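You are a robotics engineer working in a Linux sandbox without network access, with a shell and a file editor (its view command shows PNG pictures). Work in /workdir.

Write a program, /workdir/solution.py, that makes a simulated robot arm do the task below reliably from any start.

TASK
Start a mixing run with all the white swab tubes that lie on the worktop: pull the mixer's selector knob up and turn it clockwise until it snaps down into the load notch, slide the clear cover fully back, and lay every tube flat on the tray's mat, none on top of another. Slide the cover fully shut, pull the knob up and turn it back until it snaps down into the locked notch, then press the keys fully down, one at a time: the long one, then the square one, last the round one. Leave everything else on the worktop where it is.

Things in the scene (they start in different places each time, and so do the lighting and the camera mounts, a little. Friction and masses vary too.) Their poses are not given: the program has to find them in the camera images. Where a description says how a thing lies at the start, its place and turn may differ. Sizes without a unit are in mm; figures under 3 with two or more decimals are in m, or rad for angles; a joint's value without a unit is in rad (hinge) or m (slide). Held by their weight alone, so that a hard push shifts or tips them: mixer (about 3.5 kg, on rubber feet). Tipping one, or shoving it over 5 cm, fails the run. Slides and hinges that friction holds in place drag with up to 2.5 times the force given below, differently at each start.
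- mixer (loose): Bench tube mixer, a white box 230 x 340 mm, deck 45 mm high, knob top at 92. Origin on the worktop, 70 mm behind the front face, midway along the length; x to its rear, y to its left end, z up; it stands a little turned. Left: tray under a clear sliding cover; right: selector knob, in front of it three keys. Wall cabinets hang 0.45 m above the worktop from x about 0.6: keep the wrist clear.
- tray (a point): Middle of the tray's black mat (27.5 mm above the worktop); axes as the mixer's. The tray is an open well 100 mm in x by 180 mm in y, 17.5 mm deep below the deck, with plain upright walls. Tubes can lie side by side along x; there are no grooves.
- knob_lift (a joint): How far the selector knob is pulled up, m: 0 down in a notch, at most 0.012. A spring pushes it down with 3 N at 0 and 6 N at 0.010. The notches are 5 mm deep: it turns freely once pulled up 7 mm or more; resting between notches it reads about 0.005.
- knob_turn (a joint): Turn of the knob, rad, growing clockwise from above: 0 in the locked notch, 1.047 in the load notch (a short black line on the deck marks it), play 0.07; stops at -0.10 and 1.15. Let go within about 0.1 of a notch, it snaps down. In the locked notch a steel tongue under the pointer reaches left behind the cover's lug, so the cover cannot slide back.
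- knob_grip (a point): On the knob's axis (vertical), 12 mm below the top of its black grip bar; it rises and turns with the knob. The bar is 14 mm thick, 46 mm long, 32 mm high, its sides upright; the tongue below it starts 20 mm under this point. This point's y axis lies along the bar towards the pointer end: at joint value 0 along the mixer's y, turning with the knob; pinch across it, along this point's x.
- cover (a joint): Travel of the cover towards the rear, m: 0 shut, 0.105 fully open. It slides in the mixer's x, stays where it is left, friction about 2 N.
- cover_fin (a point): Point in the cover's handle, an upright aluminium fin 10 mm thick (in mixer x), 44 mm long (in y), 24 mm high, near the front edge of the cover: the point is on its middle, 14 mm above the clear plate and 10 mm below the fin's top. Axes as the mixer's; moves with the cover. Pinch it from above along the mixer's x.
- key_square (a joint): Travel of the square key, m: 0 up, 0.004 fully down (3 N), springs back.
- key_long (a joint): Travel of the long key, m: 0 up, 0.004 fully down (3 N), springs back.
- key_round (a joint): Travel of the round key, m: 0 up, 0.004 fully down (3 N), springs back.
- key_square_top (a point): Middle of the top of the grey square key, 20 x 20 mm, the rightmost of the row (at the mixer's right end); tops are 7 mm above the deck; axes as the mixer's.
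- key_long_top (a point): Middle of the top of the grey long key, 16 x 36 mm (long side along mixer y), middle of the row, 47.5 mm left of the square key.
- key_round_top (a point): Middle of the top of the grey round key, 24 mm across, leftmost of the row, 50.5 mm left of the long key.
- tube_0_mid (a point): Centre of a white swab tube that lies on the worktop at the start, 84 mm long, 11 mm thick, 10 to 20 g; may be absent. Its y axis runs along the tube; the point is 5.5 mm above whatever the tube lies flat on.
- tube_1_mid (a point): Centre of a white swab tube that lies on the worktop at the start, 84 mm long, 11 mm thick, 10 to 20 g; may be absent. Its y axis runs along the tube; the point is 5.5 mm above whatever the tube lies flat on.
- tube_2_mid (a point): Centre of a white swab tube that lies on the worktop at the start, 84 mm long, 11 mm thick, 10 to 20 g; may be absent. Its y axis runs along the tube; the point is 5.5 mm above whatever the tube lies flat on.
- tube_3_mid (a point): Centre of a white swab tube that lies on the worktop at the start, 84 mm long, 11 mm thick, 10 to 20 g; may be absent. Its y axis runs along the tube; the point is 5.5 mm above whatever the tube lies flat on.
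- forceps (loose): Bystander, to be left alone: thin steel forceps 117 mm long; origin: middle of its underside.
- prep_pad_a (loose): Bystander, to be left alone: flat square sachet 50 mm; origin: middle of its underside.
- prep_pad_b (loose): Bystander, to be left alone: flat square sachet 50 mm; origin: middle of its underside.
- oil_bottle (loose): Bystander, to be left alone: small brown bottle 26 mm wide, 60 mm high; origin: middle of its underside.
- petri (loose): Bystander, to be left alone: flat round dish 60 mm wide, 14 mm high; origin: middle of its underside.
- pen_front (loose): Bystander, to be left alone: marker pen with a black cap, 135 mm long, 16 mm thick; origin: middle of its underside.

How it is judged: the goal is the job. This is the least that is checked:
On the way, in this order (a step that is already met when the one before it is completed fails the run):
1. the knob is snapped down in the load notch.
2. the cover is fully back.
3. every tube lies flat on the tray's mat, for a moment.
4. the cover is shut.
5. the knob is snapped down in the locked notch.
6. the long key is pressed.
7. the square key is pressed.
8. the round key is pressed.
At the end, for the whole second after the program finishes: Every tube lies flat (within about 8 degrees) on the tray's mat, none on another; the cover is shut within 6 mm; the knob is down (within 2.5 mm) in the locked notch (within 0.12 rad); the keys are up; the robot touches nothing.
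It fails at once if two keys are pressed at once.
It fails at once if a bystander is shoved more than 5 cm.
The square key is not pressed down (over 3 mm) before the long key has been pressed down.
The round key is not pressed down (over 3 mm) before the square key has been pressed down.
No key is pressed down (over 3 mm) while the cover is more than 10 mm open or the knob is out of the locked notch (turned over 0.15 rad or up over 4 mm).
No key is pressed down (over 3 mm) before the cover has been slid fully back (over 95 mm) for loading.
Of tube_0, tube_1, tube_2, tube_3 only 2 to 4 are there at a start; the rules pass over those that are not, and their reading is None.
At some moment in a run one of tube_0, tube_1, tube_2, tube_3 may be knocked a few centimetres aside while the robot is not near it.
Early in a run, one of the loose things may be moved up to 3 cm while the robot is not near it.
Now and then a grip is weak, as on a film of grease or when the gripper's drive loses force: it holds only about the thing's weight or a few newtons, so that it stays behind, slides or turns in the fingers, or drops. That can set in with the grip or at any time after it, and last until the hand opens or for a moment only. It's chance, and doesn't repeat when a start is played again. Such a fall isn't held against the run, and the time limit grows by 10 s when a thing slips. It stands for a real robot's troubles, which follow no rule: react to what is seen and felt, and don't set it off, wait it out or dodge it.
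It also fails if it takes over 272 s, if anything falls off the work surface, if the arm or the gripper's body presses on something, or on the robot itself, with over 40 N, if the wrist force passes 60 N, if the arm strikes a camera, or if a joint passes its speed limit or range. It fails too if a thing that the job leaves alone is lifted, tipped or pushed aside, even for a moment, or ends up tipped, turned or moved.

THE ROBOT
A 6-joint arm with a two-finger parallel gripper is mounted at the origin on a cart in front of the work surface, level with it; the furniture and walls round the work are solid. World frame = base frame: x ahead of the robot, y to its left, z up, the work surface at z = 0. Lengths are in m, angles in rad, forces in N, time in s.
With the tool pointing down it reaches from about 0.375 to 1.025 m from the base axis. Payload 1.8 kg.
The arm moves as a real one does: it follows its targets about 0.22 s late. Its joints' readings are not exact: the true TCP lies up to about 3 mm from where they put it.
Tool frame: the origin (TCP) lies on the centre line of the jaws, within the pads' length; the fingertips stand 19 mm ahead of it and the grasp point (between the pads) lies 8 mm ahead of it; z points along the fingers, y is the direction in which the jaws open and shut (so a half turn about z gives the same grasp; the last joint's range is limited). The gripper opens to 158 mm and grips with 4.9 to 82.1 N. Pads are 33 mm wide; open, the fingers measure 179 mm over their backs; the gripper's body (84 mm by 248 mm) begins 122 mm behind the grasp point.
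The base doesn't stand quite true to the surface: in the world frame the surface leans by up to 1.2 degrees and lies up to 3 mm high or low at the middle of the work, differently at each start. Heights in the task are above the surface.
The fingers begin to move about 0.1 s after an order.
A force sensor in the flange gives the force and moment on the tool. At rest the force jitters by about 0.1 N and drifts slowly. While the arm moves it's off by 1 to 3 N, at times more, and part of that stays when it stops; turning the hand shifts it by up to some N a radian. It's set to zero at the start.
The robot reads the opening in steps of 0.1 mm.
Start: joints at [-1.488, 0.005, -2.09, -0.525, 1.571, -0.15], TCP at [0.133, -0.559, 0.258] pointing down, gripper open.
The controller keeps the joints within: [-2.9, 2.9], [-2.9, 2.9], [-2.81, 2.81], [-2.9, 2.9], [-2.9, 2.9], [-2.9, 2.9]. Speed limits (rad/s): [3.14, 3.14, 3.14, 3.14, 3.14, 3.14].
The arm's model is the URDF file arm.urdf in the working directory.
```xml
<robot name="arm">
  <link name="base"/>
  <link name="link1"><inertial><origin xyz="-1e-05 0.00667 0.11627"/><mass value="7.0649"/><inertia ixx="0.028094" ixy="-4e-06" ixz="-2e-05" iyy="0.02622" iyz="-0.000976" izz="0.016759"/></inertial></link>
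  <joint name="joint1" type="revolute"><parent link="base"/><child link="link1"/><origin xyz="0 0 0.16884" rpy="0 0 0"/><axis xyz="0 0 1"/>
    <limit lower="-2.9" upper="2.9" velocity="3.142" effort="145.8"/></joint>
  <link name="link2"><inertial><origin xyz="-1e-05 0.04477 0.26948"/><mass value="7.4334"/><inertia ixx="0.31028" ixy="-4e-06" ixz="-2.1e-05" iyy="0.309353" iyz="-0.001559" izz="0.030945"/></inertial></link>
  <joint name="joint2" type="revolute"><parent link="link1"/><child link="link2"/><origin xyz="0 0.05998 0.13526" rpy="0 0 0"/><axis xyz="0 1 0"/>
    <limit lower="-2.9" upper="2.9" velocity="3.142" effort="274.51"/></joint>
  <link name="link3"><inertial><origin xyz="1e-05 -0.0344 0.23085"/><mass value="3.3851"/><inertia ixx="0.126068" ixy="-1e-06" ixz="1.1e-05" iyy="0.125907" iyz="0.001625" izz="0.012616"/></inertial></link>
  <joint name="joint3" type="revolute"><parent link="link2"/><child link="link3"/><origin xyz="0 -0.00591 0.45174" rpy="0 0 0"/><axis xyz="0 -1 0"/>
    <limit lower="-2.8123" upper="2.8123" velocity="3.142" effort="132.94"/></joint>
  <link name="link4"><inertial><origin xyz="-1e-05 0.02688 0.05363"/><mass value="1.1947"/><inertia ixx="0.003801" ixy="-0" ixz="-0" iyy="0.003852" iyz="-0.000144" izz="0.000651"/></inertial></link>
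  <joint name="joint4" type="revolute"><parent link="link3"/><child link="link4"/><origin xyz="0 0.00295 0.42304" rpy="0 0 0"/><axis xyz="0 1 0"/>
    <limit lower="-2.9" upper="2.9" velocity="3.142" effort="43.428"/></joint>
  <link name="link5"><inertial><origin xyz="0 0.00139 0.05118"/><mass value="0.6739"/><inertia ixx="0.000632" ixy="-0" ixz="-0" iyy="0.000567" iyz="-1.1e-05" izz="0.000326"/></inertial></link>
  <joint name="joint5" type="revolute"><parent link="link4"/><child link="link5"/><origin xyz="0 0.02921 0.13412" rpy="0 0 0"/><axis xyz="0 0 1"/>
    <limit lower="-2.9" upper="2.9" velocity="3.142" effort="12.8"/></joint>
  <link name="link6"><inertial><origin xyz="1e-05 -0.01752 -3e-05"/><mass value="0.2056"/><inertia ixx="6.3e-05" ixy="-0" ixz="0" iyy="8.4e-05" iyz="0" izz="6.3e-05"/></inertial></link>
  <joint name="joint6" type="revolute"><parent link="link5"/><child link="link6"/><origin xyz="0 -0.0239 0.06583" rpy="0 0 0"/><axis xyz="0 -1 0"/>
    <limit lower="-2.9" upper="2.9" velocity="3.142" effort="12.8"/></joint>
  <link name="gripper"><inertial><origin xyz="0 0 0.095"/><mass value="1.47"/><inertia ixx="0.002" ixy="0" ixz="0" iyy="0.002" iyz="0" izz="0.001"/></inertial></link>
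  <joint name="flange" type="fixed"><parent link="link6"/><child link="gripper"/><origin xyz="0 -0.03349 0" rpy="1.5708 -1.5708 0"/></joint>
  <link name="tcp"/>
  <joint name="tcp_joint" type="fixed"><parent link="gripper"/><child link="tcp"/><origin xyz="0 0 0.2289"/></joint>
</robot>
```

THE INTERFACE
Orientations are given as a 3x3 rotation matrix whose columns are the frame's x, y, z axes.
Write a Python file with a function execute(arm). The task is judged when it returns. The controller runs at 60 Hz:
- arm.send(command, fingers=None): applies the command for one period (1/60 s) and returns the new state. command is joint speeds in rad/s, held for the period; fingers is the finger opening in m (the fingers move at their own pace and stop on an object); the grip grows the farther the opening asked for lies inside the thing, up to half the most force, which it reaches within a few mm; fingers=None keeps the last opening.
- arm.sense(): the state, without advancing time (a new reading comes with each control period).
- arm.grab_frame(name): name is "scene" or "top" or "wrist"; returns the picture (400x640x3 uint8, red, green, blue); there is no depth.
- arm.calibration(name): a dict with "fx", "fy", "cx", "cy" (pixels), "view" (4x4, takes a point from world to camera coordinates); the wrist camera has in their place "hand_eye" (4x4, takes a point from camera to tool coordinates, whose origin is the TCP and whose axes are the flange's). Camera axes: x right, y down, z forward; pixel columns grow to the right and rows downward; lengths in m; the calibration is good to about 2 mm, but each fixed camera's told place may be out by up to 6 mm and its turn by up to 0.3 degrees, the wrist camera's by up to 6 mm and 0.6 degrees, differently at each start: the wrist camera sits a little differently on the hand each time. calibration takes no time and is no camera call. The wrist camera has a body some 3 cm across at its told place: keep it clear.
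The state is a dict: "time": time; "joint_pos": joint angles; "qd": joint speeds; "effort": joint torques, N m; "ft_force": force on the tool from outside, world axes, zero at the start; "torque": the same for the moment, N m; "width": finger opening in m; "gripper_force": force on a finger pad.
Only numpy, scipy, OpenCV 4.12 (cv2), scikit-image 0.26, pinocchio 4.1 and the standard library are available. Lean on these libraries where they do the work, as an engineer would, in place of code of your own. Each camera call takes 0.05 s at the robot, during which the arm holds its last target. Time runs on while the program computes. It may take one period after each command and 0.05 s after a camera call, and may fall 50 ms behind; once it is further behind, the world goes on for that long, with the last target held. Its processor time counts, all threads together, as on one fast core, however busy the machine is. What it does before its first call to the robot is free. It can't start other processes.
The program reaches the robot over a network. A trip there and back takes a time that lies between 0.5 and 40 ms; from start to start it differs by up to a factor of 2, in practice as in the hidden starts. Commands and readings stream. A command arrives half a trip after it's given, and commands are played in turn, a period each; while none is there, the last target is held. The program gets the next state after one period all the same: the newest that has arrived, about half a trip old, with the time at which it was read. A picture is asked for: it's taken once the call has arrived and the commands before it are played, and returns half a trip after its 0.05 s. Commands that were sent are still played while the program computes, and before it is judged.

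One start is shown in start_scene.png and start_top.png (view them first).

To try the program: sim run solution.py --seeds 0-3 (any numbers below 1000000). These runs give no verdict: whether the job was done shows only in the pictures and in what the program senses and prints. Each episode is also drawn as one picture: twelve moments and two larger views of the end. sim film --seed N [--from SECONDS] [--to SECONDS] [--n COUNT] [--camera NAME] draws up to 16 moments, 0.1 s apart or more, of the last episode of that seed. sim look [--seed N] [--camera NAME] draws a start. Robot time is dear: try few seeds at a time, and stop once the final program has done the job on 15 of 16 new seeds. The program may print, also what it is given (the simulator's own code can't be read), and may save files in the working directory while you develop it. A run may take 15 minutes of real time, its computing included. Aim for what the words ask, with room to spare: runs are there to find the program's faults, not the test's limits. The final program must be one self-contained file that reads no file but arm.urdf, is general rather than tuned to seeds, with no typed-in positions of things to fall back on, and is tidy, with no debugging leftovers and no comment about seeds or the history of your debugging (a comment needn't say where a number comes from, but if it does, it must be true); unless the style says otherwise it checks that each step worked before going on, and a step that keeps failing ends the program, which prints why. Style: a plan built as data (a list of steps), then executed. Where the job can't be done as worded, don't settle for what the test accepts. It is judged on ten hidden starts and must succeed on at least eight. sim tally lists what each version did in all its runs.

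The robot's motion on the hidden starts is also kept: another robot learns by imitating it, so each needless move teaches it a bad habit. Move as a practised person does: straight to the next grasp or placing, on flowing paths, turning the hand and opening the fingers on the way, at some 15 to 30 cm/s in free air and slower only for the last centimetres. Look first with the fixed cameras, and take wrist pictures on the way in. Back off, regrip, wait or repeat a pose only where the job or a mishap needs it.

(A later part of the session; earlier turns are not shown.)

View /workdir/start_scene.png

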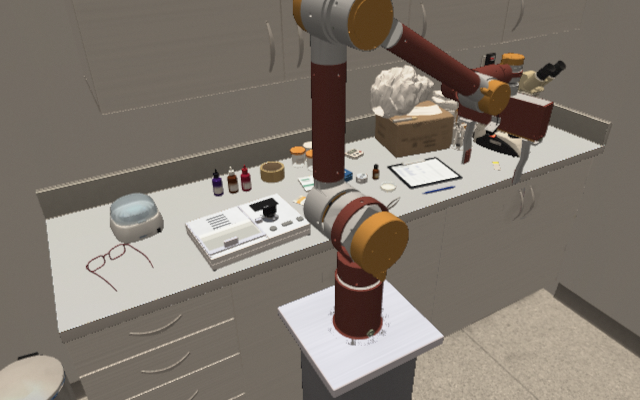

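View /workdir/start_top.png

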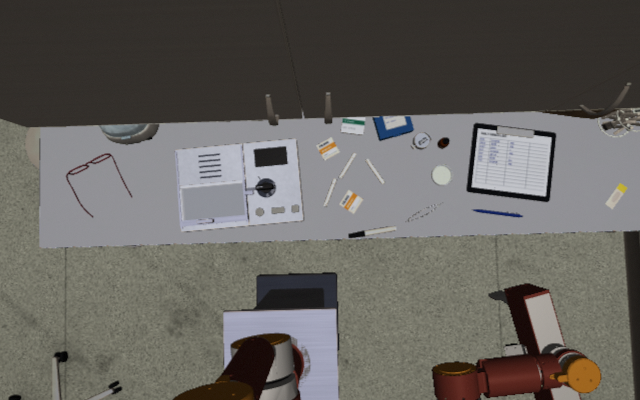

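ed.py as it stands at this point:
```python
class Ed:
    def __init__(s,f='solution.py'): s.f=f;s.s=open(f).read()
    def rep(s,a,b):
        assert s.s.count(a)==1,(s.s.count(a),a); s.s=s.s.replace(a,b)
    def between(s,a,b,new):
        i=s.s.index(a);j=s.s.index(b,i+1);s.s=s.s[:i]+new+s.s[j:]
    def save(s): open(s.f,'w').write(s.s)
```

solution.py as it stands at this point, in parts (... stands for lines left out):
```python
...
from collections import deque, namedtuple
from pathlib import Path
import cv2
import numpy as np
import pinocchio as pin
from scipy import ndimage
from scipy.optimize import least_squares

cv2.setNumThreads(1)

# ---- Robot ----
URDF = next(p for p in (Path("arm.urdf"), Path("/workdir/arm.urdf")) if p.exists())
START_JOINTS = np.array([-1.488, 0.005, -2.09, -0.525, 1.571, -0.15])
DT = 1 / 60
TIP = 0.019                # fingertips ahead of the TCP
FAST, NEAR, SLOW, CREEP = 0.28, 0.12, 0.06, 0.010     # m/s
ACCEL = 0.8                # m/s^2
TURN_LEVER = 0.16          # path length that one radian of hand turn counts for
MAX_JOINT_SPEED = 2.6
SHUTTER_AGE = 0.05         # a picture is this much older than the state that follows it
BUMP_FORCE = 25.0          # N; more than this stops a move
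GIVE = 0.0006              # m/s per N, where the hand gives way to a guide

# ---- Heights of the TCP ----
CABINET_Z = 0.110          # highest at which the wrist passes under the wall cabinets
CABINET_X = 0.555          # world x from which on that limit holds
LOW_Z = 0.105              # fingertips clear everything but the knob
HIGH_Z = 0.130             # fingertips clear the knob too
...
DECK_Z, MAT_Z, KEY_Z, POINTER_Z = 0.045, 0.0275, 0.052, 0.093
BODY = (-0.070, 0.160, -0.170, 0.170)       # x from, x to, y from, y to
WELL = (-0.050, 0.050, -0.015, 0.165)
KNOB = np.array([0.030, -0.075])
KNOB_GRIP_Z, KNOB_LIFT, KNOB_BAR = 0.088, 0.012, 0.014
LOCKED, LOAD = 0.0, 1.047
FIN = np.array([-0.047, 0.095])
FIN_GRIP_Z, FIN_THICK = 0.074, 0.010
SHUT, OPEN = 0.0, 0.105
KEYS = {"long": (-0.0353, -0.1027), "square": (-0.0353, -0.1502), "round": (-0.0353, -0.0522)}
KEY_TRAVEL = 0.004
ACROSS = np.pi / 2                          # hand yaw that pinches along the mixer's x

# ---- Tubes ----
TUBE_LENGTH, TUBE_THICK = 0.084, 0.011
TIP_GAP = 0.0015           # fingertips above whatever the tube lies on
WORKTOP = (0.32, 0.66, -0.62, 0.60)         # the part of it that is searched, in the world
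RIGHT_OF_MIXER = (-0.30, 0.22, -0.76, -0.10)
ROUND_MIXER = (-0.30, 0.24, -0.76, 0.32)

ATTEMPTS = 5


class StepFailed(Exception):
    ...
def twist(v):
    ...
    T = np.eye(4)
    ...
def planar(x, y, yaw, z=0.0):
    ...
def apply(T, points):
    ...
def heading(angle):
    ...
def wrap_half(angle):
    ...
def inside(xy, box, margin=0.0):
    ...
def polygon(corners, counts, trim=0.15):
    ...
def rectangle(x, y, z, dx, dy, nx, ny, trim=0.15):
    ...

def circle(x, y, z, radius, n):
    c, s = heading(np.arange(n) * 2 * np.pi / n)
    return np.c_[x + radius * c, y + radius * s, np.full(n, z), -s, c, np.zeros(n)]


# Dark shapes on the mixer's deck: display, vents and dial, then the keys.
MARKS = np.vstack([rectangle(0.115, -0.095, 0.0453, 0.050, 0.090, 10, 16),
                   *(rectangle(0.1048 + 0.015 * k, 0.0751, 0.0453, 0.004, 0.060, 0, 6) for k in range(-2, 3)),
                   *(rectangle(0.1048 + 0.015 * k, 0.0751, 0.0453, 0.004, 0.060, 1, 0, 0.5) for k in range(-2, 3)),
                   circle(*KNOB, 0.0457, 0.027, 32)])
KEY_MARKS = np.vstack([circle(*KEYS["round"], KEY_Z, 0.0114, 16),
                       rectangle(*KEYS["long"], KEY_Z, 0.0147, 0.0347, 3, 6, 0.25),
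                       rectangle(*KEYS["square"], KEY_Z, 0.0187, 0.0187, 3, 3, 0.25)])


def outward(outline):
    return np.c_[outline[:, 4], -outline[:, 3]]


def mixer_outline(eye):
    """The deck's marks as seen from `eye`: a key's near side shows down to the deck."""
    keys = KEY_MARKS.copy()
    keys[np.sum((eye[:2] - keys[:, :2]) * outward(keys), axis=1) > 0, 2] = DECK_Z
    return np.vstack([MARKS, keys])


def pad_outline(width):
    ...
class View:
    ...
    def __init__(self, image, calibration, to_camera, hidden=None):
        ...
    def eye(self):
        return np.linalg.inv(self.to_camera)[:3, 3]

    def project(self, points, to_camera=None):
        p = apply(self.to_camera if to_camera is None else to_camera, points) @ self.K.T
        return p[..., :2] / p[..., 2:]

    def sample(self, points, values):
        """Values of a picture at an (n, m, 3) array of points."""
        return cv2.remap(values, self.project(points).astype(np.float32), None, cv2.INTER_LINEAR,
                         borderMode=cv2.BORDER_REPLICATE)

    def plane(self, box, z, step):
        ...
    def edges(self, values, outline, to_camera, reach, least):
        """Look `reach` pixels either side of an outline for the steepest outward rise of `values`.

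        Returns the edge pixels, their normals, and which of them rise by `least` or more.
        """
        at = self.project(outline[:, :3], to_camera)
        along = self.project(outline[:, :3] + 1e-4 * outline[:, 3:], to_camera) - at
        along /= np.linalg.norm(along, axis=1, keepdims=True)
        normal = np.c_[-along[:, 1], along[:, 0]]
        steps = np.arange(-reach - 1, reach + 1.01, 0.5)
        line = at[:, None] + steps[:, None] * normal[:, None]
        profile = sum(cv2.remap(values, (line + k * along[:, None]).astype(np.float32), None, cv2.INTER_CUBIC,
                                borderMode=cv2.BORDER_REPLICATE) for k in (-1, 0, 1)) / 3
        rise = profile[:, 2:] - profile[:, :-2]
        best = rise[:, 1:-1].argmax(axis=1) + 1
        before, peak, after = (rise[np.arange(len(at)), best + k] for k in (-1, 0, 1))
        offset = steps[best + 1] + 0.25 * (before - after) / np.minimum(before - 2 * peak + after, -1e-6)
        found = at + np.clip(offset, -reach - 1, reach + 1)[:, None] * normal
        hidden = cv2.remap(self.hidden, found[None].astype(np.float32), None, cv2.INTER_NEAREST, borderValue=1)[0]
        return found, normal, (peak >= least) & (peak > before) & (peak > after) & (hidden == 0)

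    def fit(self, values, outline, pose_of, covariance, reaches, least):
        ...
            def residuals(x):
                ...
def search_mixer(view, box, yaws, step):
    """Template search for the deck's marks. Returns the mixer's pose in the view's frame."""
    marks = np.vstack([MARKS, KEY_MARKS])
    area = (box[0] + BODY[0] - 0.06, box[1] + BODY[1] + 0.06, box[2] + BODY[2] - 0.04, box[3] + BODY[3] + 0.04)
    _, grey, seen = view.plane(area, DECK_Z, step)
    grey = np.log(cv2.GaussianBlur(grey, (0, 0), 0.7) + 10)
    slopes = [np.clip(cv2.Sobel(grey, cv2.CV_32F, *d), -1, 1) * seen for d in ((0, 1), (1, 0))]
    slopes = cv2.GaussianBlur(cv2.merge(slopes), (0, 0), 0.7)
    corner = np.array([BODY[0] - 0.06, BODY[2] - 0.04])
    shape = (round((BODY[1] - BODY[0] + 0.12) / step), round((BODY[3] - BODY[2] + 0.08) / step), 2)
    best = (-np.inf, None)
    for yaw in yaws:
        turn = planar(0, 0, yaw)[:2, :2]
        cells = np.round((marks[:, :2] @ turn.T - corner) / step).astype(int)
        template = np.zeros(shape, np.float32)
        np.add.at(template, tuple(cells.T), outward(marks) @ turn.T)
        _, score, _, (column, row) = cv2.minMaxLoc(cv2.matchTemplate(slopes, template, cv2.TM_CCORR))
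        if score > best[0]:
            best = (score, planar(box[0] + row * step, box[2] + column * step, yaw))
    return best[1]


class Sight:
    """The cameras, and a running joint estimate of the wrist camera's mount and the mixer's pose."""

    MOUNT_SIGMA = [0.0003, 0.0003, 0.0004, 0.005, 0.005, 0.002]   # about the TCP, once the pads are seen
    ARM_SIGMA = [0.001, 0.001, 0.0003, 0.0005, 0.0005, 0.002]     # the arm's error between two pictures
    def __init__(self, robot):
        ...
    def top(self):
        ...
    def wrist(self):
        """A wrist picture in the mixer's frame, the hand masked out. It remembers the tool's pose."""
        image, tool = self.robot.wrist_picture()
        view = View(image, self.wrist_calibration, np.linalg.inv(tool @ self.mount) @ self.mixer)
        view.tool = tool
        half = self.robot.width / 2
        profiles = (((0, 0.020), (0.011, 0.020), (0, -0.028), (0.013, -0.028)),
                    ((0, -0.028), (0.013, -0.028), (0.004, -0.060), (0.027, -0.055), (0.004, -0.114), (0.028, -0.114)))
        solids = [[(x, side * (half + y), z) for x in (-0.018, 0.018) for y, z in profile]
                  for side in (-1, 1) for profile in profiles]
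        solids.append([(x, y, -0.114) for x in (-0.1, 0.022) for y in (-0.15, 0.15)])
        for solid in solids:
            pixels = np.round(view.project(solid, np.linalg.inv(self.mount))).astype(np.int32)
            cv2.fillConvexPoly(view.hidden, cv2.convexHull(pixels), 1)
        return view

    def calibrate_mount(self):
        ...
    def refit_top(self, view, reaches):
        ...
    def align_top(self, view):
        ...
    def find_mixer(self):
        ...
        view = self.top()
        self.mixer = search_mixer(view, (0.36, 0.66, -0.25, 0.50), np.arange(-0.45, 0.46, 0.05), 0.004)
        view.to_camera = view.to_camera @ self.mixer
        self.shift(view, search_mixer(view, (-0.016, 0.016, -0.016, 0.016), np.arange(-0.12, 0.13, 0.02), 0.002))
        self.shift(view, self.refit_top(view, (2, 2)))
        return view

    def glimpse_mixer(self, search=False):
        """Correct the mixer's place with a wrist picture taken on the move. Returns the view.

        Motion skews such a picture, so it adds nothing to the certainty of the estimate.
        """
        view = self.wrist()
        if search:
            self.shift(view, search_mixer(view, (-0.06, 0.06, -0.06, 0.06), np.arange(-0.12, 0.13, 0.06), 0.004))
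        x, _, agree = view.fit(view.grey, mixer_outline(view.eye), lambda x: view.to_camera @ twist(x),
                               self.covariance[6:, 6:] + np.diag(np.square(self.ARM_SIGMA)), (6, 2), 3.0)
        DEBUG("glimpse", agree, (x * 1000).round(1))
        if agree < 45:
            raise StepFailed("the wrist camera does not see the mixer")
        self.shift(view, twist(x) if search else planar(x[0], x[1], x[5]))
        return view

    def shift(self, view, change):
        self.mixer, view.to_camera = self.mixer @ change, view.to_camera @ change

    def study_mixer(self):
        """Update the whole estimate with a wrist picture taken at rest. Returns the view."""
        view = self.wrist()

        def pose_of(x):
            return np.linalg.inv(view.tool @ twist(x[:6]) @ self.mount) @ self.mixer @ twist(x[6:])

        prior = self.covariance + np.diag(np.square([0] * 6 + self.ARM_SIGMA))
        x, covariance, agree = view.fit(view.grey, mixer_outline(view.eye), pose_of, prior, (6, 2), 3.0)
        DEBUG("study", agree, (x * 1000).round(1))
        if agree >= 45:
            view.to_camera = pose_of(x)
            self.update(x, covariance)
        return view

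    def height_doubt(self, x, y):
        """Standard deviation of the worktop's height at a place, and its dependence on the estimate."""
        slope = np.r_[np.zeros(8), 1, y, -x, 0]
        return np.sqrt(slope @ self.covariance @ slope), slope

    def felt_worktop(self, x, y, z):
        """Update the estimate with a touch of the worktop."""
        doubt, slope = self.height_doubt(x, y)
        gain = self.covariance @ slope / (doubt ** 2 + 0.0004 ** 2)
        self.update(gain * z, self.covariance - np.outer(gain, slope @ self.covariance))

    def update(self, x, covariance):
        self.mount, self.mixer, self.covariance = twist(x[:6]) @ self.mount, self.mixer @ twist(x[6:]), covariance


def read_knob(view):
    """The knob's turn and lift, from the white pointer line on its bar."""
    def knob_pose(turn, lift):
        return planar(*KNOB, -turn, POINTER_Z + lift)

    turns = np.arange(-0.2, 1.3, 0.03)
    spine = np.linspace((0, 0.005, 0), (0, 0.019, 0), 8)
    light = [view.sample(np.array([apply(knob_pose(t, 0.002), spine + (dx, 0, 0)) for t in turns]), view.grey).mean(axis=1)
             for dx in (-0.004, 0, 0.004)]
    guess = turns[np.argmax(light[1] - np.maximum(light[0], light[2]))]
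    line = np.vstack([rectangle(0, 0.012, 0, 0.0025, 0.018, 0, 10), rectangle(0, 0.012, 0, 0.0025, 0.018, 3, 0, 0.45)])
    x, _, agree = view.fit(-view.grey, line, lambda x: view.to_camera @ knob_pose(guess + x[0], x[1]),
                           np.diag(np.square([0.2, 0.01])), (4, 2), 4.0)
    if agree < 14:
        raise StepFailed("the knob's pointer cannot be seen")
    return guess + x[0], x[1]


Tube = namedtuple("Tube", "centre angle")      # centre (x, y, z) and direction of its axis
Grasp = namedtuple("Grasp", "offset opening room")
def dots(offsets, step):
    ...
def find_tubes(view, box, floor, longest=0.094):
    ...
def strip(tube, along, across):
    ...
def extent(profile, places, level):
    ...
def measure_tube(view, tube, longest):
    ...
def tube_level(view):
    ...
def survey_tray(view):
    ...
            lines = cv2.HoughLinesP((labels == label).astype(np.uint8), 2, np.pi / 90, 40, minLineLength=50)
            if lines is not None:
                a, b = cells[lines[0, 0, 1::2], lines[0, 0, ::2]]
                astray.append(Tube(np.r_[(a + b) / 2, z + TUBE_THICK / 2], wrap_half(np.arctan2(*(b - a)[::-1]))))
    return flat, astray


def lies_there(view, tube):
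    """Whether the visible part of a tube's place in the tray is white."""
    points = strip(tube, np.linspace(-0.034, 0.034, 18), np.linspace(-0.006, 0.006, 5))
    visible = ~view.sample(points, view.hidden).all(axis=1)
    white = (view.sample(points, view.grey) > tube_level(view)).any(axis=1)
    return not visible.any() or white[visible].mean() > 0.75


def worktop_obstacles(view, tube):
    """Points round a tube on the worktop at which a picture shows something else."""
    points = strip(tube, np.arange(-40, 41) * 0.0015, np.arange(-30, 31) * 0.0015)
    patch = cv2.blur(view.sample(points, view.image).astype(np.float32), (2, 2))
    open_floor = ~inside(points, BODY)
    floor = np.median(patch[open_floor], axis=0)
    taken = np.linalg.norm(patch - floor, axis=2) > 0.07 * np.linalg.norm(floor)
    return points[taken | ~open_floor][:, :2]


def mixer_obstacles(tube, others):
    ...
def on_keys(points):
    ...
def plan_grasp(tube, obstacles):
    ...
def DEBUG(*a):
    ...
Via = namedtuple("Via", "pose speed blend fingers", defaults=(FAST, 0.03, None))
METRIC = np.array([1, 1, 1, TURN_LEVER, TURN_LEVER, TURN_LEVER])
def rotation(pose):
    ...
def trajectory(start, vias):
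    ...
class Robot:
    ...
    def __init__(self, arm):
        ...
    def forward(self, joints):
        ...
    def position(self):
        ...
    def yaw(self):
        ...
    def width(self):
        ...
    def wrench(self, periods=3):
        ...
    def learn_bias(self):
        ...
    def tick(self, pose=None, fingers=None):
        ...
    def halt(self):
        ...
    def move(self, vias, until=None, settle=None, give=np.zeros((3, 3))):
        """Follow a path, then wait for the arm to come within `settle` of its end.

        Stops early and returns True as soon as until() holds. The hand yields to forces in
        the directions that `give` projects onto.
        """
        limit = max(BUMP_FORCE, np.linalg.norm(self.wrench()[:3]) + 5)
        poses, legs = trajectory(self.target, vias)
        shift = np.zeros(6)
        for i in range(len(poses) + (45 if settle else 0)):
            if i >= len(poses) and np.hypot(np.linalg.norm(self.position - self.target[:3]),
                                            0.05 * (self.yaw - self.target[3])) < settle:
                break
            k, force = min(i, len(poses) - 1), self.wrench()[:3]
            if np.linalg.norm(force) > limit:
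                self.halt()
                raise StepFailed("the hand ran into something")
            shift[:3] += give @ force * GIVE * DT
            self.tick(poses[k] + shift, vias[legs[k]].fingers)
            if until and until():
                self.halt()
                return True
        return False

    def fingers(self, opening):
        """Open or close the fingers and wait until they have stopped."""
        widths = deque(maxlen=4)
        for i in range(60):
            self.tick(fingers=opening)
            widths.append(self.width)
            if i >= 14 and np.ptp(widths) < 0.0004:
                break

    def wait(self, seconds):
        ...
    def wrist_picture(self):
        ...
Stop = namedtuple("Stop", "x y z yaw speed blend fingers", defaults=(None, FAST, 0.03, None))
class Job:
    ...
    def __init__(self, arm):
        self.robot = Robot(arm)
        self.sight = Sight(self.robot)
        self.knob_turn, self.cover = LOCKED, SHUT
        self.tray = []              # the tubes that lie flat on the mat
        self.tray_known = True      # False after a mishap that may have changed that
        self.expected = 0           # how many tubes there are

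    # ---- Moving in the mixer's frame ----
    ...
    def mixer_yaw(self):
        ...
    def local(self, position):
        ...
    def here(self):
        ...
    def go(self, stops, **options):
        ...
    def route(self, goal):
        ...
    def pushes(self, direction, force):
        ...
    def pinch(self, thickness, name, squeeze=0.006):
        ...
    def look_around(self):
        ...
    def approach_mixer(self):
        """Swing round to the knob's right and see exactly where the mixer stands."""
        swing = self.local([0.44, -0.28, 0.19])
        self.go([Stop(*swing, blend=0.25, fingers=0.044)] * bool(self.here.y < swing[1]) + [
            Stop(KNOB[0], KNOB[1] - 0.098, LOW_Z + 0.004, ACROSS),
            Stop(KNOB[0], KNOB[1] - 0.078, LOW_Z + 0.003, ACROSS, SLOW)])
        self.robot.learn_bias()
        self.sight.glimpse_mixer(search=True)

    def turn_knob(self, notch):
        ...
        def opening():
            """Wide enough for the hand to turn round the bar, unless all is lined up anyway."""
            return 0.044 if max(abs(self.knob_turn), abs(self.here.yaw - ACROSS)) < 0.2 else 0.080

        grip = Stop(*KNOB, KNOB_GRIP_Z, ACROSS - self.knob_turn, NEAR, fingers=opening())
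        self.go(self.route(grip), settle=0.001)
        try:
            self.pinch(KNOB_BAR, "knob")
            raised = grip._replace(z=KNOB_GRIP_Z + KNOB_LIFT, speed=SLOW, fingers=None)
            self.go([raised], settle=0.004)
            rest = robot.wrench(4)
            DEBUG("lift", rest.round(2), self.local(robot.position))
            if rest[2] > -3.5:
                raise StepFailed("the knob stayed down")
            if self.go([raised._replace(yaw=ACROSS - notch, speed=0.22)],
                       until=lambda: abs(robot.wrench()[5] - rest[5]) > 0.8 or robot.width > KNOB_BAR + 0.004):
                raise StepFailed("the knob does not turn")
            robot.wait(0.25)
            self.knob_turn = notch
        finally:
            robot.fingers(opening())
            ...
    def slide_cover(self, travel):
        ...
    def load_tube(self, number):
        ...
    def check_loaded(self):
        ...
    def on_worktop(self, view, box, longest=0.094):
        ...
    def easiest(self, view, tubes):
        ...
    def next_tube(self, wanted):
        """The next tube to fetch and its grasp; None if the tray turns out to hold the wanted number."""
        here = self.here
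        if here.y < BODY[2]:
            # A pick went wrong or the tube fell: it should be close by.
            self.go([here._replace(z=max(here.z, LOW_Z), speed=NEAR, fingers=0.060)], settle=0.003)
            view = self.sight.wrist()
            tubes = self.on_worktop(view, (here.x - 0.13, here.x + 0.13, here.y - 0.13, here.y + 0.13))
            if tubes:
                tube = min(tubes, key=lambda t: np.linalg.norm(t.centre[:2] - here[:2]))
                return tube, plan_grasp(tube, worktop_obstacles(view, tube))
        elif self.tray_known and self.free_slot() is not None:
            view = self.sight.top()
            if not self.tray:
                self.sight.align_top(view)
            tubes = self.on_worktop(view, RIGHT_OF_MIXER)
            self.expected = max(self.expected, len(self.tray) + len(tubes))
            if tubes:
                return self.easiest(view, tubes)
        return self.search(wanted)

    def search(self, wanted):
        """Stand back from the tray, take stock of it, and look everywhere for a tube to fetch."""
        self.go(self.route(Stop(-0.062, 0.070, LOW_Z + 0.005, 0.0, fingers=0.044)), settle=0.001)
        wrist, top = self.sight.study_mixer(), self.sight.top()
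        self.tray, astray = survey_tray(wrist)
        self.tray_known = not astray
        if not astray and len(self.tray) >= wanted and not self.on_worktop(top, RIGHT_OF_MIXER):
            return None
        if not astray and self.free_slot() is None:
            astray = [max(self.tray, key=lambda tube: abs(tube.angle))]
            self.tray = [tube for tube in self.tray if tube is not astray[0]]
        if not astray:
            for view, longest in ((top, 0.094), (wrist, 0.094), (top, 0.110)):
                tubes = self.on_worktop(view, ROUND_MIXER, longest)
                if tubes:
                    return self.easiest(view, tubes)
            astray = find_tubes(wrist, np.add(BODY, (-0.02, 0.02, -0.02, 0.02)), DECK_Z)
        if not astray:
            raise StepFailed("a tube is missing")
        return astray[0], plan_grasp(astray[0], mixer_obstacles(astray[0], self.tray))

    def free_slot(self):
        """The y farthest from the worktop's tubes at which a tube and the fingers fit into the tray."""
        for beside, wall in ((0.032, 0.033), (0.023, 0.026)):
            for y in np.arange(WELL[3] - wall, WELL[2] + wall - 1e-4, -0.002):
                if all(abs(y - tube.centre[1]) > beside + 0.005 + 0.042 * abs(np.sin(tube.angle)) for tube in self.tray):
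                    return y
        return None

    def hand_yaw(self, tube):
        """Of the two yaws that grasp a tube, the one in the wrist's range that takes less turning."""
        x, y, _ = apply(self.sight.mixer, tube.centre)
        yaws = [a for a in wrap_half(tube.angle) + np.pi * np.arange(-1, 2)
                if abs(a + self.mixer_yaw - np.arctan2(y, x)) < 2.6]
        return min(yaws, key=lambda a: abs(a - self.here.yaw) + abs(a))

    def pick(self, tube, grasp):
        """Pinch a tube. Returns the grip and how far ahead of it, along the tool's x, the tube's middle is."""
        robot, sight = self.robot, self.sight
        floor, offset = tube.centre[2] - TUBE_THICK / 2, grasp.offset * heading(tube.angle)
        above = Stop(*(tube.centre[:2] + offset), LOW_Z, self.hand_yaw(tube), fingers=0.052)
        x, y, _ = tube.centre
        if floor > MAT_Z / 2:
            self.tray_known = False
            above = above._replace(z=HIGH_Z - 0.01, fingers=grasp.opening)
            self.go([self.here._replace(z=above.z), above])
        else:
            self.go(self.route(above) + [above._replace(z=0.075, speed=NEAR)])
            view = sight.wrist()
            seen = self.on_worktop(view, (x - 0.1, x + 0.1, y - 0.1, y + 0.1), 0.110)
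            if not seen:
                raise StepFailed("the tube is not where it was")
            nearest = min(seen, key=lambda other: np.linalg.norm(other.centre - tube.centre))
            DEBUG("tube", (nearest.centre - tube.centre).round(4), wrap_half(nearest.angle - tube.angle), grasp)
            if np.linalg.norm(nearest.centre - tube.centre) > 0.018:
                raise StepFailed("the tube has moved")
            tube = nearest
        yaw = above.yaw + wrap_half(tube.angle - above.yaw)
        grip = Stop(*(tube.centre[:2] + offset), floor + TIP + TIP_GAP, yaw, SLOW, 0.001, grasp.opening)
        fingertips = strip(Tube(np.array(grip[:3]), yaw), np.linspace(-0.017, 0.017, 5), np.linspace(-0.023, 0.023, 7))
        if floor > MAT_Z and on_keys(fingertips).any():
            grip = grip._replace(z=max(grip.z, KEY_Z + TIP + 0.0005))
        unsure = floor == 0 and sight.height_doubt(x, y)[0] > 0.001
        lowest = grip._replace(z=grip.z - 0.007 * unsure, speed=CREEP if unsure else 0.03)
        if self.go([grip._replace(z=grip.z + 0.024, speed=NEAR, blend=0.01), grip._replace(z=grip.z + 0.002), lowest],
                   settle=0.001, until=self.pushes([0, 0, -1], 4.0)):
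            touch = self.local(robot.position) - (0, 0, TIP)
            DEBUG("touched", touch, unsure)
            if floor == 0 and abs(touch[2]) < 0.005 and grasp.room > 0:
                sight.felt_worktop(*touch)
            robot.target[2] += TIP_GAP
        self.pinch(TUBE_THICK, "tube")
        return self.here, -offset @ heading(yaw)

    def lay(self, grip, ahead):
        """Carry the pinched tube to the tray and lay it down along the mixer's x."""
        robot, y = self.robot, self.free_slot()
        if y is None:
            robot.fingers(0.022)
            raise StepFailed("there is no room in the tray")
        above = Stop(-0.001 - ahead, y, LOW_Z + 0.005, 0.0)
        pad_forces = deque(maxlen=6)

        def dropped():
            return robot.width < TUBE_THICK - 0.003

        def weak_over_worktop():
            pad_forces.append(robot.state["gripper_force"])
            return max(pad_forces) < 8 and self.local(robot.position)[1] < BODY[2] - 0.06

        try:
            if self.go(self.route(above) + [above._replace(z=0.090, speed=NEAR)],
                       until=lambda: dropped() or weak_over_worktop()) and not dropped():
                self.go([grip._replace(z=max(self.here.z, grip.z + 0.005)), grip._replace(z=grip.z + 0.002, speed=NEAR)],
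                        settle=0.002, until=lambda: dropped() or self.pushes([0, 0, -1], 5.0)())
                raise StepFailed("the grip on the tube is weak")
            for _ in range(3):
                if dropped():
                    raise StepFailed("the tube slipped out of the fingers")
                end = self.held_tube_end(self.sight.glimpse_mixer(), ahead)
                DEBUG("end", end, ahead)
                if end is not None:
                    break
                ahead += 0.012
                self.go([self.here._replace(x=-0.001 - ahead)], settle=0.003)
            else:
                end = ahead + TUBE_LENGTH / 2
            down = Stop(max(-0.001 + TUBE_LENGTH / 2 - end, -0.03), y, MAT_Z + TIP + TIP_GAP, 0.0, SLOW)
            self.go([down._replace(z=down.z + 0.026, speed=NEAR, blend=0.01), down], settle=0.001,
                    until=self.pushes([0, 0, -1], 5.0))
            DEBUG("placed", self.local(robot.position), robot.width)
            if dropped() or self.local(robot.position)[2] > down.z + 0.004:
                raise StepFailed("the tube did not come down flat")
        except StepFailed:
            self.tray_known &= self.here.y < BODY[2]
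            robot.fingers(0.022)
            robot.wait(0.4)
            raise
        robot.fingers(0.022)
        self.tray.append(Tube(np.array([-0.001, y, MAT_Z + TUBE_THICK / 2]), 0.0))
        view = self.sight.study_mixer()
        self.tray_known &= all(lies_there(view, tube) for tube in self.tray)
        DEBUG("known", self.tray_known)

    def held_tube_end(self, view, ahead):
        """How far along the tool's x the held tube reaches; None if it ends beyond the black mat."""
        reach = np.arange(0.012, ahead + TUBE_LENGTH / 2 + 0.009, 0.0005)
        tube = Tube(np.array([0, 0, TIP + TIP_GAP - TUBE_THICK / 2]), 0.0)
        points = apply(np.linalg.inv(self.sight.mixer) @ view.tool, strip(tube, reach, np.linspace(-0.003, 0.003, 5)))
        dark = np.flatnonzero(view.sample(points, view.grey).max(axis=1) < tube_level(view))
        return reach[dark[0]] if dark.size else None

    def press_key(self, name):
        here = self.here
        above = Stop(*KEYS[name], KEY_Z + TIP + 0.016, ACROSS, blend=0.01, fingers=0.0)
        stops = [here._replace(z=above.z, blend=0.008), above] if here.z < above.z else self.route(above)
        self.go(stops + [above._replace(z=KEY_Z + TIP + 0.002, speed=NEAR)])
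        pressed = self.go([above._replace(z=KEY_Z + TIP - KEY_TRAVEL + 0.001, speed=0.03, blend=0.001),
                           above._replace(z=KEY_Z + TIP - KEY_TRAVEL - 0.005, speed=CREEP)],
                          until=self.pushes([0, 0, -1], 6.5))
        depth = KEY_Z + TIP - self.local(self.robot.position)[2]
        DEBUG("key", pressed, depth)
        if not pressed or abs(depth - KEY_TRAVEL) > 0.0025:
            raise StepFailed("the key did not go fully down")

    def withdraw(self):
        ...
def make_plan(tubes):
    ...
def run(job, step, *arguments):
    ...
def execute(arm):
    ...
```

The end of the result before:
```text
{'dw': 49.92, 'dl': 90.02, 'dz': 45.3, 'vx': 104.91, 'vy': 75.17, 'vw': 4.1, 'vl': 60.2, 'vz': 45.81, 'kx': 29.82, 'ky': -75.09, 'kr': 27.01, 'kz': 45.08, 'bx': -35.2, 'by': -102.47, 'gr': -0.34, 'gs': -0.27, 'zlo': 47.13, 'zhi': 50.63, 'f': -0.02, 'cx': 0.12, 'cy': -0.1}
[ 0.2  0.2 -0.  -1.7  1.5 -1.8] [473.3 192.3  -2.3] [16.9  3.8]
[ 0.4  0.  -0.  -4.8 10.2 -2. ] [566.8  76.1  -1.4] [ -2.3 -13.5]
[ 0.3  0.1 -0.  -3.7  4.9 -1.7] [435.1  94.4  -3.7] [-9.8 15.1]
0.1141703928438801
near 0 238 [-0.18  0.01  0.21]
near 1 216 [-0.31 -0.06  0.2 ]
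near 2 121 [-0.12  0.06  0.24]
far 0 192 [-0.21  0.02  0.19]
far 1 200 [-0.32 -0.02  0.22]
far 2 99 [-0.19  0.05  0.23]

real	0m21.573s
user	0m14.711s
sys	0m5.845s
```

```bash
cd /workdir; python - <<'E'
from ed import Ed
e=Ed()
e.rep('''KEYS = {"long": (-0.0353, -0.1027), "square": (-0.0353, -0.1502), "round": (-0.0353, -0.0522)}''','''KEYS = {"long": (-0.0352, -0.1025), "square": (-0.0352, -0.150), "round": (-0.0352, -0.052)}''')
e.between("MARKS = np.vstack","def outward",'''MARKS = np.vstack([rectangle(0.115, -0.095, 0.0453, 0.050, 0.090, 10, 16),
                   *(rectangle(0.1049 + 0.015 * k, 0.0751, 0.0456, 0.004, 0.060, 0, 6) for k in range(-2, 3)),
                   *(rectangle(0.1049 + 0.015 * k, 0.0751, 0.0456, 0.004, 0.060, 1, 0, 0.5) for k in range(-2, 3)),
                   circle(0.0299, -0.075, 0.0453, 0.027, 32)])
KEY_MARKS = np.vstack([circle(*KEYS["round"], 0.0506, 0.0117, 16),
                       rectangle(*KEYS["long"], 0.0506, 0.0155, 0.0355, 3, 6, 0.25),
                       rectangle(*KEYS["square"], 0.0506, 0.0195, 0.0195, 3, 3, 0.25)])


''')
e.rep("a key's near side shows down to the deck.","a key's near side shows down to its lower edge.")
e.rep("axis=1) > 0, 2] = DECK_Z","axis=1) > 0, 2] = 0.0471")
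e.between("    def glimpse_mixer(","def read_knob",'''    def shift(self, view, change):
        self.mixer, view.to_camera = self.mixer @ change, view.to_camera @ change

    def track_mixer(self, search=False):
        """Take a wrist picture and update the estimate with it. Returns the view.

        If the mixer is not where it is thought to be, it is searched for round about.
        """
        view = self.wrist()
        if search or not self.update(view, 0.6):
            self.shift(view, search_mixer(view, (-0.06, 0.06, -0.06, 0.06), np.arange(-0.12, 0.13, 0.04), 0.004))
            self.covariance[6:, 6:] += np.diag(np.square([0.004, 0.004, 0, 0, 0, 0.02]))
            if not self.update(view, 0.4):
                raise StepFailed("the wrist camera does not see the mixer")
        return view

    def update(self, view, share):
        """Take a view into the estimate if at least `share` of the marks in sight agree."""
        def pose_of(x):
            return np.linalg.inv(view.tool @ twist(x[:6]) @ self.mount) @ self.mixer @ twist(x[6:])

        outline = mixer_outline(view.eye)
        outline = outline[view.shows(view.project(outline[:, :3]))]
        if len(outline) < 40:
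            return False
        prior = self.covariance + np.diag(np.square([0] * 6 + self.ARM_SIGMA))
        x, covariance, agree = view.fit(view.grey, outline, pose_of, prior, (6, 2), 3.0)
        DEBUG("study", agree, len(outline), (x * 1000).round(1))
        if agree < share * len(outline):
            return False
        view.to_camera = pose_of(x)
        self.mount, self.mixer, self.covariance = twist(x[:6]) @ self.mount, self.mixer @ twist(x[6:]), covariance
        return True


''')
e.rep('''        hidden = cv2.remap(self.hidden, found[None].astype(np.float32), None, cv2.INTER_NEAREST, borderValue=1)[0]
        return found, normal, (peak >= least) & (peak > before) & (peak > after) & (hidden == 0)''','''        return found, normal, (peak >= least) & (peak > before) & (peak > after) & self.shows(found)''')
e.rep('''    def sample(self, points, values):''','''    def hide(self, solid, to_camera):
        """Mask out a convex solid, given by its corners."""
        cv2.fillConvexPoly(self.hidden, cv2.convexHull(np.round(self.project(solid, to_camera)).astype(np.int32)), 1)

    def shows(self, pixels):
        return cv2.remap(self.hidden, pixels[None].astype(np.float32), None, cv2.INTER_NEAREST, borderValue=1)[0] == 0

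    def sample(self, points, values):''')
e.rep('''            pixels = np.round(view.project(solid, np.linalg.inv(self.mount))).astype(np.int32)
            cv2.fillConvexPoly(view.hidden, cv2.convexHull(pixels), 1)
''','''            view.hide(solid, np.linalg.inv(self.mount))
''')
e.s=e.s.replace("glimpse_mixer","track_mixer").replace("study_mixer","track_mixer")
e.rep("[0.001, 0.001, 0.0003, 0.0005, 0.0005, 0.002]","[0.001, 0.001, 0.0004, 0.001, 0.001, 0.002]")
e.between("def lies_there(","def worktop_obstacles",'''def tubes_in_row(view):
    """The tubes that lie along x in the tray, seen by their rear halves, which the fingers leave in sight."""
    z = MAT_Z + TUBE_THICK / 2
    cells, grey, seen = view.plane((0.018, 0.034, WELL[2] + 0.005, WELL[3] - 0.005), z, 0.001)
    white = 2 * ((grey > tube_level(view)) & seen).sum(axis=0) > np.maximum(seen.sum(axis=0), 3)
    runs = [cells[0, run, 1] for run, in ndimage.find_objects(ndimage.label(white)[0])]
    return [Tube(np.array([0, part.mean(), z]), 0.0) for run in runs if len(run) >= 4
            for part in np.array_split(run, max(1, round(len(run) / 11)))]


''')
e.rep("BUMP_FORCE = 25.0          # N; more than this stops a move","BUMP_FORCE = 28.0          # N; more than this stops a move")
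e.rep('''        limit = max(BUMP_FORCE, np.linalg.norm(self.wrench()[:3]) + 5)
''','')
e.rep('''            if np.linalg.norm(force) > limit:''','''            if i > LAG / DT and np.linalg.norm(force) > BUMP_FORCE:''')
e.rep("DT = 1 / 60\n","DT = 1 / 60\nLAG = 0.22                 # the arm follows its targets this late\n")
e.rep("i >= 14 and","i >= 12 and")
e.rep('''        self.expected = 0           # how many tubes there are
''','''        self.expected = 0           # how many tubes there are
        self.worktop_z = 0.0        # where the worktop was last felt
''')
e.rep("elif self.tray_known and self.free_slot() is not None:","elif self.tray_known and self.free_slot()[1] > TIGHT:")
e.rep("if not astray and self.free_slot() is None:","if not astray and self.free_slot()[1] <= TIGHT:")
e.rep("WORKTOP = (","ROOMY, TIGHT = 0.030, 0.016    # free space either side of a tube's axis when it is laid down\nWORKTOP = (")
e.between("    def free_slot(","    def hand_yaw",'''    def free_slot(self):
        """The y at which to lay the next tube, and the room there. The tray fills from its far end."""
        ys = np.arange(WELL[3], WELL[2], -0.001)
        room = np.minimum(WELL[3] - ys, ys - WELL[2]) - 0.003
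        for tube in self.tray:
            reach = TUBE_THICK / 2 + TUBE_LENGTH / 2 * abs(np.sin(tube.angle))
            room = np.minimum(room, np.abs(ys - tube.centre[1]) - reach)
        best = np.argmax(np.minimum(room, ROOMY))
        return ys[best], room[best]

''')
e.between("        yaw = above.yaw + wrap_half(","    def press_key",'''        yaw = above.yaw + wrap_half(tube.angle - above.yaw)
        level = floor + TIP + self.worktop_z * (floor == 0)
        grip = Stop(*(tube.centre[:2] + offset), level + 0.0035, yaw, SLOW, 0.001, grasp.opening)
        lowest = level - 0.006
        fingertips = strip(Tube(np.array(grip[:3]), yaw), np.linspace(-0.017, 0.017, 5), np.linspace(-0.023, 0.023, 7))
        if floor > MAT_Z and on_keys(fingertips).any():
            lowest = KEY_Z + TIP
            grip = grip._replace(z=lowest + 0.001)
        if self.go([grip._replace(z=level + 0.025, speed=NEAR, blend=0.01), grip, grip._replace(z=lowest, speed=CREEP)],
                   settle=0.001, until=self.pushes([0, 0, -1], 3.5)):
            touch = self.local(robot.position)[2] - TIP
            DEBUG("touched", touch)
            if floor == 0 and abs(touch) < 0.006:
                self.worktop_z = touch
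            robot.target[2] += TIP_GAP
        self.pinch(TUBE_THICK, "tube")
        return self.here, -offset @ heading(yaw)

    def dropped(self):
        return self.robot.width < TUBE_THICK - 0.003

    def carry(self, grip, above):
        """Take the pinched tube to the tray; put it back if the grip weakens while over the worktop."""
        robot, pad_forces = self.robot, deque([np.inf], 6)

        def in_trouble():
            pad_forces.append(robot.state["gripper_force"])
            return self.dropped() or max(pad_forces) < 8 and self.local(robot.position)[1] < BODY[2] - 0.06

        if self.go(self.route(above) + [above._replace(z=0.090, speed=NEAR)], until=in_trouble) and not self.dropped():
            lands = self.pushes([0, 0, -1], 5.0)
            self.go([grip._replace(z=max(self.here.z, grip.z + 0.005)), grip._replace(z=grip.z + 0.002, speed=NEAR)],
                    settle=0.002, until=lambda: self.dropped() or lands())
            raise StepFailed("the grip on the tube is weak")

    def aim(self, ahead):
        """From above the tray, see how the tube sits in the fingers. Returns the x for the hand."""
        for _ in range(3):
            if self.dropped():
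                raise StepFailed("the tube slipped out of the fingers")
            view = self.sight.track_mixer()
            tool = np.linalg.inv(self.sight.mixer) @ view.tool
            held = Tube(np.array([0, 0, TIP + TIP_GAP - TUBE_THICK / 2]), 0.0)
            reach = np.arange(0.012, ahead + TUBE_LENGTH / 2 + 0.008, 0.0005)
            spine = view.sample(apply(tool, strip(held, reach, np.linspace(-0.003, 0.003, 5))), view.grey)
            mat = np.flatnonzero(spine.max(axis=1) < tube_level(view))
            if mat.size:
                ahead = reach[mat[0]] - TUBE_LENGTH / 2 - 0.001
                break
            # Its end is not over the black mat, so it has slid towards the cover.
            ahead = min(ahead + 0.012, 0.03)
            self.go([self.here._replace(x=-ahead)], settle=0.003)
        if all(abs(tube.angle) < 0.15 for tube in self.tray):
            view.hide(strip(held, (0, ahead + 0.045), (-0.0075, 0.0075)).reshape(-1, 3), view.to_camera @ tool)
            row = tubes_in_row(view)
            DEBUG("row", [t.centre[1].round(3) for t in row])
            if len(row) == len(self.tray) - 1:
                row.append(Tube(np.array([0, tool[1, 3] - 0.007, held.centre[2]]), 0.0))     # hidden by the held one
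            if len(row) == len(self.tray):
                self.tray = row
        DEBUG("ahead", ahead)
        return np.clip(-0.001 - ahead, -0.031, 0.029)

    def lay(self, grip, ahead):
        """Carry the pinched tube to the tray and lay it down along the mixer's x."""
        robot, opening = self.robot, 0.022
        try:
            self.carry(grip, Stop(-0.001 - ahead, self.free_slot()[0], LOW_Z + 0.005, 0.0))
            x, (y, room) = self.aim(ahead), self.free_slot()
            opening = np.clip(2 * room - 0.024, 0.015, opening)
            down = Stop(x, y, MAT_Z + TIP + TIP_GAP, 0.0, 0.015)
            self.go([down._replace(z=down.z + 0.028, speed=NEAR, blend=0.01),
                     down._replace(z=down.z + 0.003, speed=SLOW, blend=0.001), down],
                    settle=0.001, until=self.pushes([0, 0, -1], 4.0))
            DEBUG("placed", self.local(robot.position), robot.width)
            if self.dropped() or self.local(robot.position)[2] > down.z + 0.005:
                raise StepFailed("the tube did not come down flat")
        except StepFailed:
            self.tray_known &= self.here.y < BODY[2]
            robot.fingers(opening)
            robot.wait(0.4)
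            raise
        robot.fingers(opening)
        self.tray.append(Tube(np.array([0, y, MAT_Z + TUBE_THICK / 2]), 0.0))
        self.tray_known &= len(tubes_in_row(self.sight.track_mixer())) == len(self.tray)
        DEBUG("known", self.tray_known)

''')
e.rep("KEY_Z + TIP - KEY_TRAVEL + 0.001, speed=0.03","KEY_Z + TIP - 0.0015, speed=0.03")
e.rep("self.pushes([0, 0, -1], 6.5)","self.pushes([0, 0, -1], 6.0)")
e.save()
E
cat > inj.py <<'E'
_n=[0,0,None,False]
def _inject(r,f):
    j=r.job
    if f is not None: _n[2]=f
    if _n[1]>0:
        _n[1]-=1; return 0.016 if _n[1] else _n[2]
    if j.robot.state['gripper_force']<5: _n[3]=False
    p=j.local(j.robot.position)
    if j.robot.state['gripper_force']>30 and abs(j.robot.width-.0106)<.0006 and p[1]<-.18 and p[2]<.03: _n[3]=True
    if _n[3] and _n[0]<len(_DROPS) and p[2]>.08 and p[1]>_DROPS[_n[0]]-.03:
        _n[0]+=1;_n[1]=10;_n[3]=False;r.msgs.append((j.robot.state['time'],('INJECT',p)));return 0.016
    return f
E
(cat solution.py devtail.py inj.py; echo '_DROPS=[-0.15,-0.05]') > dev.py; time sim run dev.py --seeds 20,24,17 | grep -v -E "lift|pads"
```

```text
seed 20: ran (40.57 s, 2.1 s of it while the program computed)
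  peaks (forces smoothed over 0.04 s; joint_speed as a share of its limit): {'wrist_N': 18.01, 'joint_speed': 0.45}
  printed:
    tag 14235
    4.33 study 125 130 [ -0.2   0.   -0.    0.5   1.6  -0.   -0.2  -2.3  -3.6 -14.7  -2.6  -6.6]
    8.19 study 156 163 [ 0.1  0.   0.  -0.7  3.1 -0.2 -0.6  1.1  0.7  4.9 -0.3 -0.5]
    8.19 knob 1.0275 -0.0001
    12.26 cover 0.1043 0.0099
    12.62 top error [-0.0024 -0.0046]
    15.31 tube [-0.0002  0.0018  0.    ] -0.0206 Grasp(offset=0, opening=0.024, room=np.float64(1.0))
    16.61 touched 0.0003
    18.38 INJECT [-0.0582 -0.1783  0.126 ]
    19.48 >>> load_tube 1: the tube slipped out of the fingers
    21.06 study 124 136 [ 0.  -0.  -0.  -3.  -2.4 -0.3 -0.4 -0.2 -0.7 -5.5 -3.6  1.4]
    24.03 tube [-0.0007  0.0032  0.    ] -0.0031 Grasp(offset=0, opening=0.024, room=np.float64(1.0))
    25.47 touched -0.001
    27.97 INJECT [-0.0265 -0.0767  0.1313]
    29.07 >>> load_tube 1: the tube slipped out of the fingers
    30.04 study 124 136 [ 0.   0.  -0.   0.1 -0.1  0.   0.   0.   0.  -0.3  0.3 -0.2]
    30.04 blob [-0.013  0.001] 2.94 0.0741 0.0098 653
    34.24 study 171 183 [-0.   0.  -0.   0.2  0.5 -0.2 -1.6  0.2 -0.   1.8  2.2  0.8]
    34.24 row []
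    34.24 ahead 0.0135
    35.26 placed [-0.0145  0.1323  0.0494] 0.0106
    35.61 study 113 122 [-0.  -0.   0.  -0.   0.1 -0.   0.   0.1 -0.   0.7  0.   0.3]
    35.61 known False
    37.02 study 123 136 [ 0.  -0.  -0.  -0.2 -0.4 -0.   0.1 -0.2  0.1 -1.4 -2.6  0.5]
    37.02 blob [-0.003  0.132] 0.0 0.085 0.01 914
    37.02 >>> load_tube 2: a tube is missing
    37.66 study 121 134 [-0.   0.   0.   0.   0.   0.   0.1 -0.  -0.1 -0.   0.6 -0.4]
    37.66 blob [-0.003  0.132] 0.0 0.085 0.01 901
    37.66 >>> load_tube 2: a tube is missing
    38.25 study 119 132 [ 0.   0.  -0.   0.  -0.   0.   0.  -0.   0.1 -0.4 -0.4 -0.1]
    38.25 blob [-0.003  0.132] 0.0 0.085 0.01 892
    38.25 >>> load_tube 2: a tube is missing
    38.58 study 122 134 [-0.  -0.   0.   0.   0.   0.  -0.   0.1 -0.  -0.   0.9 -0.1]
    38.58 blob [-0.003  0.132] 0.0 0.085 0.01 901
    38.58 >>> load_tube 2: a tube is missing
    38.92 study 123 136 [ 0.   0.  -0.   0.  -0.  -0.   0.1 -0.1 -0.1 -0.6 -1.5  0.4]
    38.92 blob [-0.003  0.132] 0.0 0.085 0.01 878
    38.92 >>> load_tube 2: a tube is missing
    38.92 >>> Stopped: load_tube 2 failed 5 times; last, a tube is missing.
seed 24: ran (58.98 s, 1.49 s of it while the program computed)
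  peaks (forces smoothed over 0.04 s; joint_speed as a share of its limit): {'wrist_N': 19.69, 'joint_speed': 0.5}
  printed:
    tag 11419
    4.20 study 122 128 [ 0.  -0.   0.   0.9 -1.8 -0.   2.8 -0.   3.1 15.2 -9.2 -2.3]
    7.89 study 149 153 [ 0.   0.   0.  -1.9  0.4 -0.   0.1  0.5  0.2  4.6 -1.2  0.1]
    7.89 knob 1.0267 -0.0003
    12.03 cover 0.1042 0.0099
    12.39 top error [-0.0027  0.0077]
    15.22 tube [-0.0007  0.0013  0.    ] 0.0031 Grasp(offset=0, opening=0.024, room=np.float64(0.0175))
    16.46 touched 0.001
    17.59 INJECT [-0.075  -0.18    0.1114]
    18.69 >>> load_tube 1: the tube slipped out of the fingers
    20.23 study 110 124 [ 0.  -0.  -0.  -1.4 -2.7 -0.  -0.1 -0.1 -0.5 -5.  -1.2  0.5]
    22.73 tube [-0.0013  0.0006  0.    ] -0.0073 Grasp(offset=0, opening=0.024, room=np.float64(0.027000000000000003))
    24.10 touched 0.0004
    26.17 INJECT [-0.0518 -0.0791  0.1288]
    27.27 >>> load_tube 1: the tube slipped out of the fingers
    28.50 study 112 126 [ 0.   0.  -0.  -0.  -0.5 -0.  -0.1  0.  -0.1 -1.2  0.   0.3]
    31.01 tube [-0.0012 -0.0003  0.    ] -0.0203 Grasp(offset=0, opening=0.024, room=np.float64(1.0))
    32.36 touched 0.0001
    35.49 study 186 197 [ 0.  -0.  -0.  -0.3 -0.6 -0.  -0.1 -0.1 -0.3 -1.3  0.5 -0.3]
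    35.49 row []
    35.49 ahead 0.001
    36.52 placed [-0.0022  0.1322  0.0488] 0.0106
    36.88 study 121 135 [ 0.  -0.   0.  -0.1  0.1 -0.   0.  -0.1 -0.4  1.1  0.2  0.1]
    36.88 known True
    39.14 >>> load_tube 2: the tube is not where it was
    41.45 study 112 124 [ 0.  -0.  -0.  -0.7 -0.9 -0.  -0.   0.1  0.7 -1.   0.1  0.1]
    41.45 blob [-0.001  0.133] 0.0 0.084 0.01 875
    44.55 >>> load_tube 2: the fingers did not close on the tube
    45.88 study 110 124 [ 0.  -0.  -0.  -0.  -0.  -0.   0.   0.  -0.  -0.3 -0.4  0.1]
    45.88 blob [-0.     0.128] 3.14 0.085 0.01 892
    47.68 >>> load_tube 2: the tube is not where it was
    50.04 study 107 124 [ 0.  -0.  -0.  -0.  -0.  -0.   0.   0.   0.1  0.1 -0.3 -0.2]
    50.04 blob [-0.     0.128] 3.14 0.085 0.011 887
    53.08 >>> load_tube 2: the fingers did not close on the tube
    54.44 study 110 126 [-0.   0.   0.   0.   0.1  0.  -0.1 -0.1 -0.1  0.6  2.  -0.6]
    54.44 blob [-0.     0.123] 3.14 0.085 0.01 905
    57.52 >>> load_tube 2: the fingers did not close on the tube
    57.52 >>> Stopped: load_tube 2 failed 5 times; last, the fingers did not close on the tube.
seed 17: ran (52.25 s, 2.38 s of it while the program computed)
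  peaks (forces smoothed over 0.04 s; joint_speed as a share of its limit): {'wrist_N': 29.78, 'joint_speed': 0.45}
  printed:
    tag 11501
    4.47 study 125 130 [  0.   -0.    0.    1.   -1.6  -0.    1.   -1.    2.9  12.1 -10.1   1.3]
    8.25 study 153 158 [ 0.  -0.   0.   1.1  3.5 -0.1 -0.4  0.6  0.6  4.6  4.1 -0.2]
    8.25 knob 1.0224 -0.0004
    12.30 cover 0.1043 0.0099
    12.67 top error [-0.0047  0.0046]
    15.00 tube [-0.0013 -0.0005  0.    ] 0.0023 Grasp(offset=0, opening=0.024, room=np.float64(1.0))
    16.27 touched 0.0005
    17.67 INJECT [-0.0139 -0.178   0.1226]
    18.77 >>> load_tube 1: the tube slipped out of the fingers
    20.37 study 108 126 [ 0.   0.  -0.   0.8 -4.5 -0.  -0.3 -0.  -0.1 -3.7  1.   1. ]
    23.03 tube [ 0.0001 -0.0015  0.    ] 0.0006 Grasp(offset=0, opening=0.024, room=np.float64(1.0))
    24.47 touched -0.0008
    26.67 INJECT [-0.0134 -0.0793  0.1305]
    27.77 >>> load_tube 1: the tube slipped out of the fingers
    28.88 study 109 126 [ 0.   0.   0.   0.3  0.2  0.   0.   0.1  0.1  0.   0.7 -0.4]
    28.88 blob [-0.009  0.032] 0.36 0.0858 0.0103 834
    29.19 study 109 125 [ 0.  -0.  -0.  -0.2 -0.3 -0.  -0.1 -0.1 -0.1 -0.5 -0.5  0.3]
    29.19 blob [-0.009  0.033] 0.37 0.0852 0.0104 830
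    32.39 >>> load_tube 2: the fingers did not close on the tube
    33.86 study 108 126 [ 0.  -0.  -0.  -0.  -0.  -0.  -0.   0.   0.   0.  -0.1  0.1]
    33.86 blob [-0.009  0.033] 0.37 0.0852 0.0104 830
    37.02 >>> load_tube 2: the fingers did not close on the tube
    38.50 study 111 126 [ 0.   0.  -0.  -0.  -0.  -0.   0.1 -0.1 -0.  -0.3 -0.  -0.1]
    38.50 blob [-0.009  0.034] 0.38 0.0852 0.0104 830
    41.71 >>> load_tube 2: the fingers did not close on the tube
    43.17 study 114 126 [-0.   0.   0.   0.   0.   0.  -0.  -0.  -0.  -0.   0.2  0.1]
    43.17 blob [-0.009  0.034] 0.38 0.0854 0.0104 832
    46.31 >>> load_tube 2: the fingers did not close on the tube
    47.77 study 113 126 [-0.   0.   0.   0.   0.   0.   0.   0.   0.   0.1  0.2 -0.1]
    47.77 blob [-0.01   0.034] 0.39 0.0854 0.0104 833
    50.88 >>> load_tube 2: the fingers did not close on the tube
    50.88 >>> Stopped: load_tube 2 failed 5 times; last, the fingers did not close on the tube.
seed 17 drawn, picture: /workdir/pics/film_17_17.png
seed 20 drawn, picture: /workdir/pics/film_17_20.png
seed 24 drawn, picture: /workdir/pics/film_17_24.png
3 run

real	1m38.981s
user	0m0.047s
sys	0m0.009s
```

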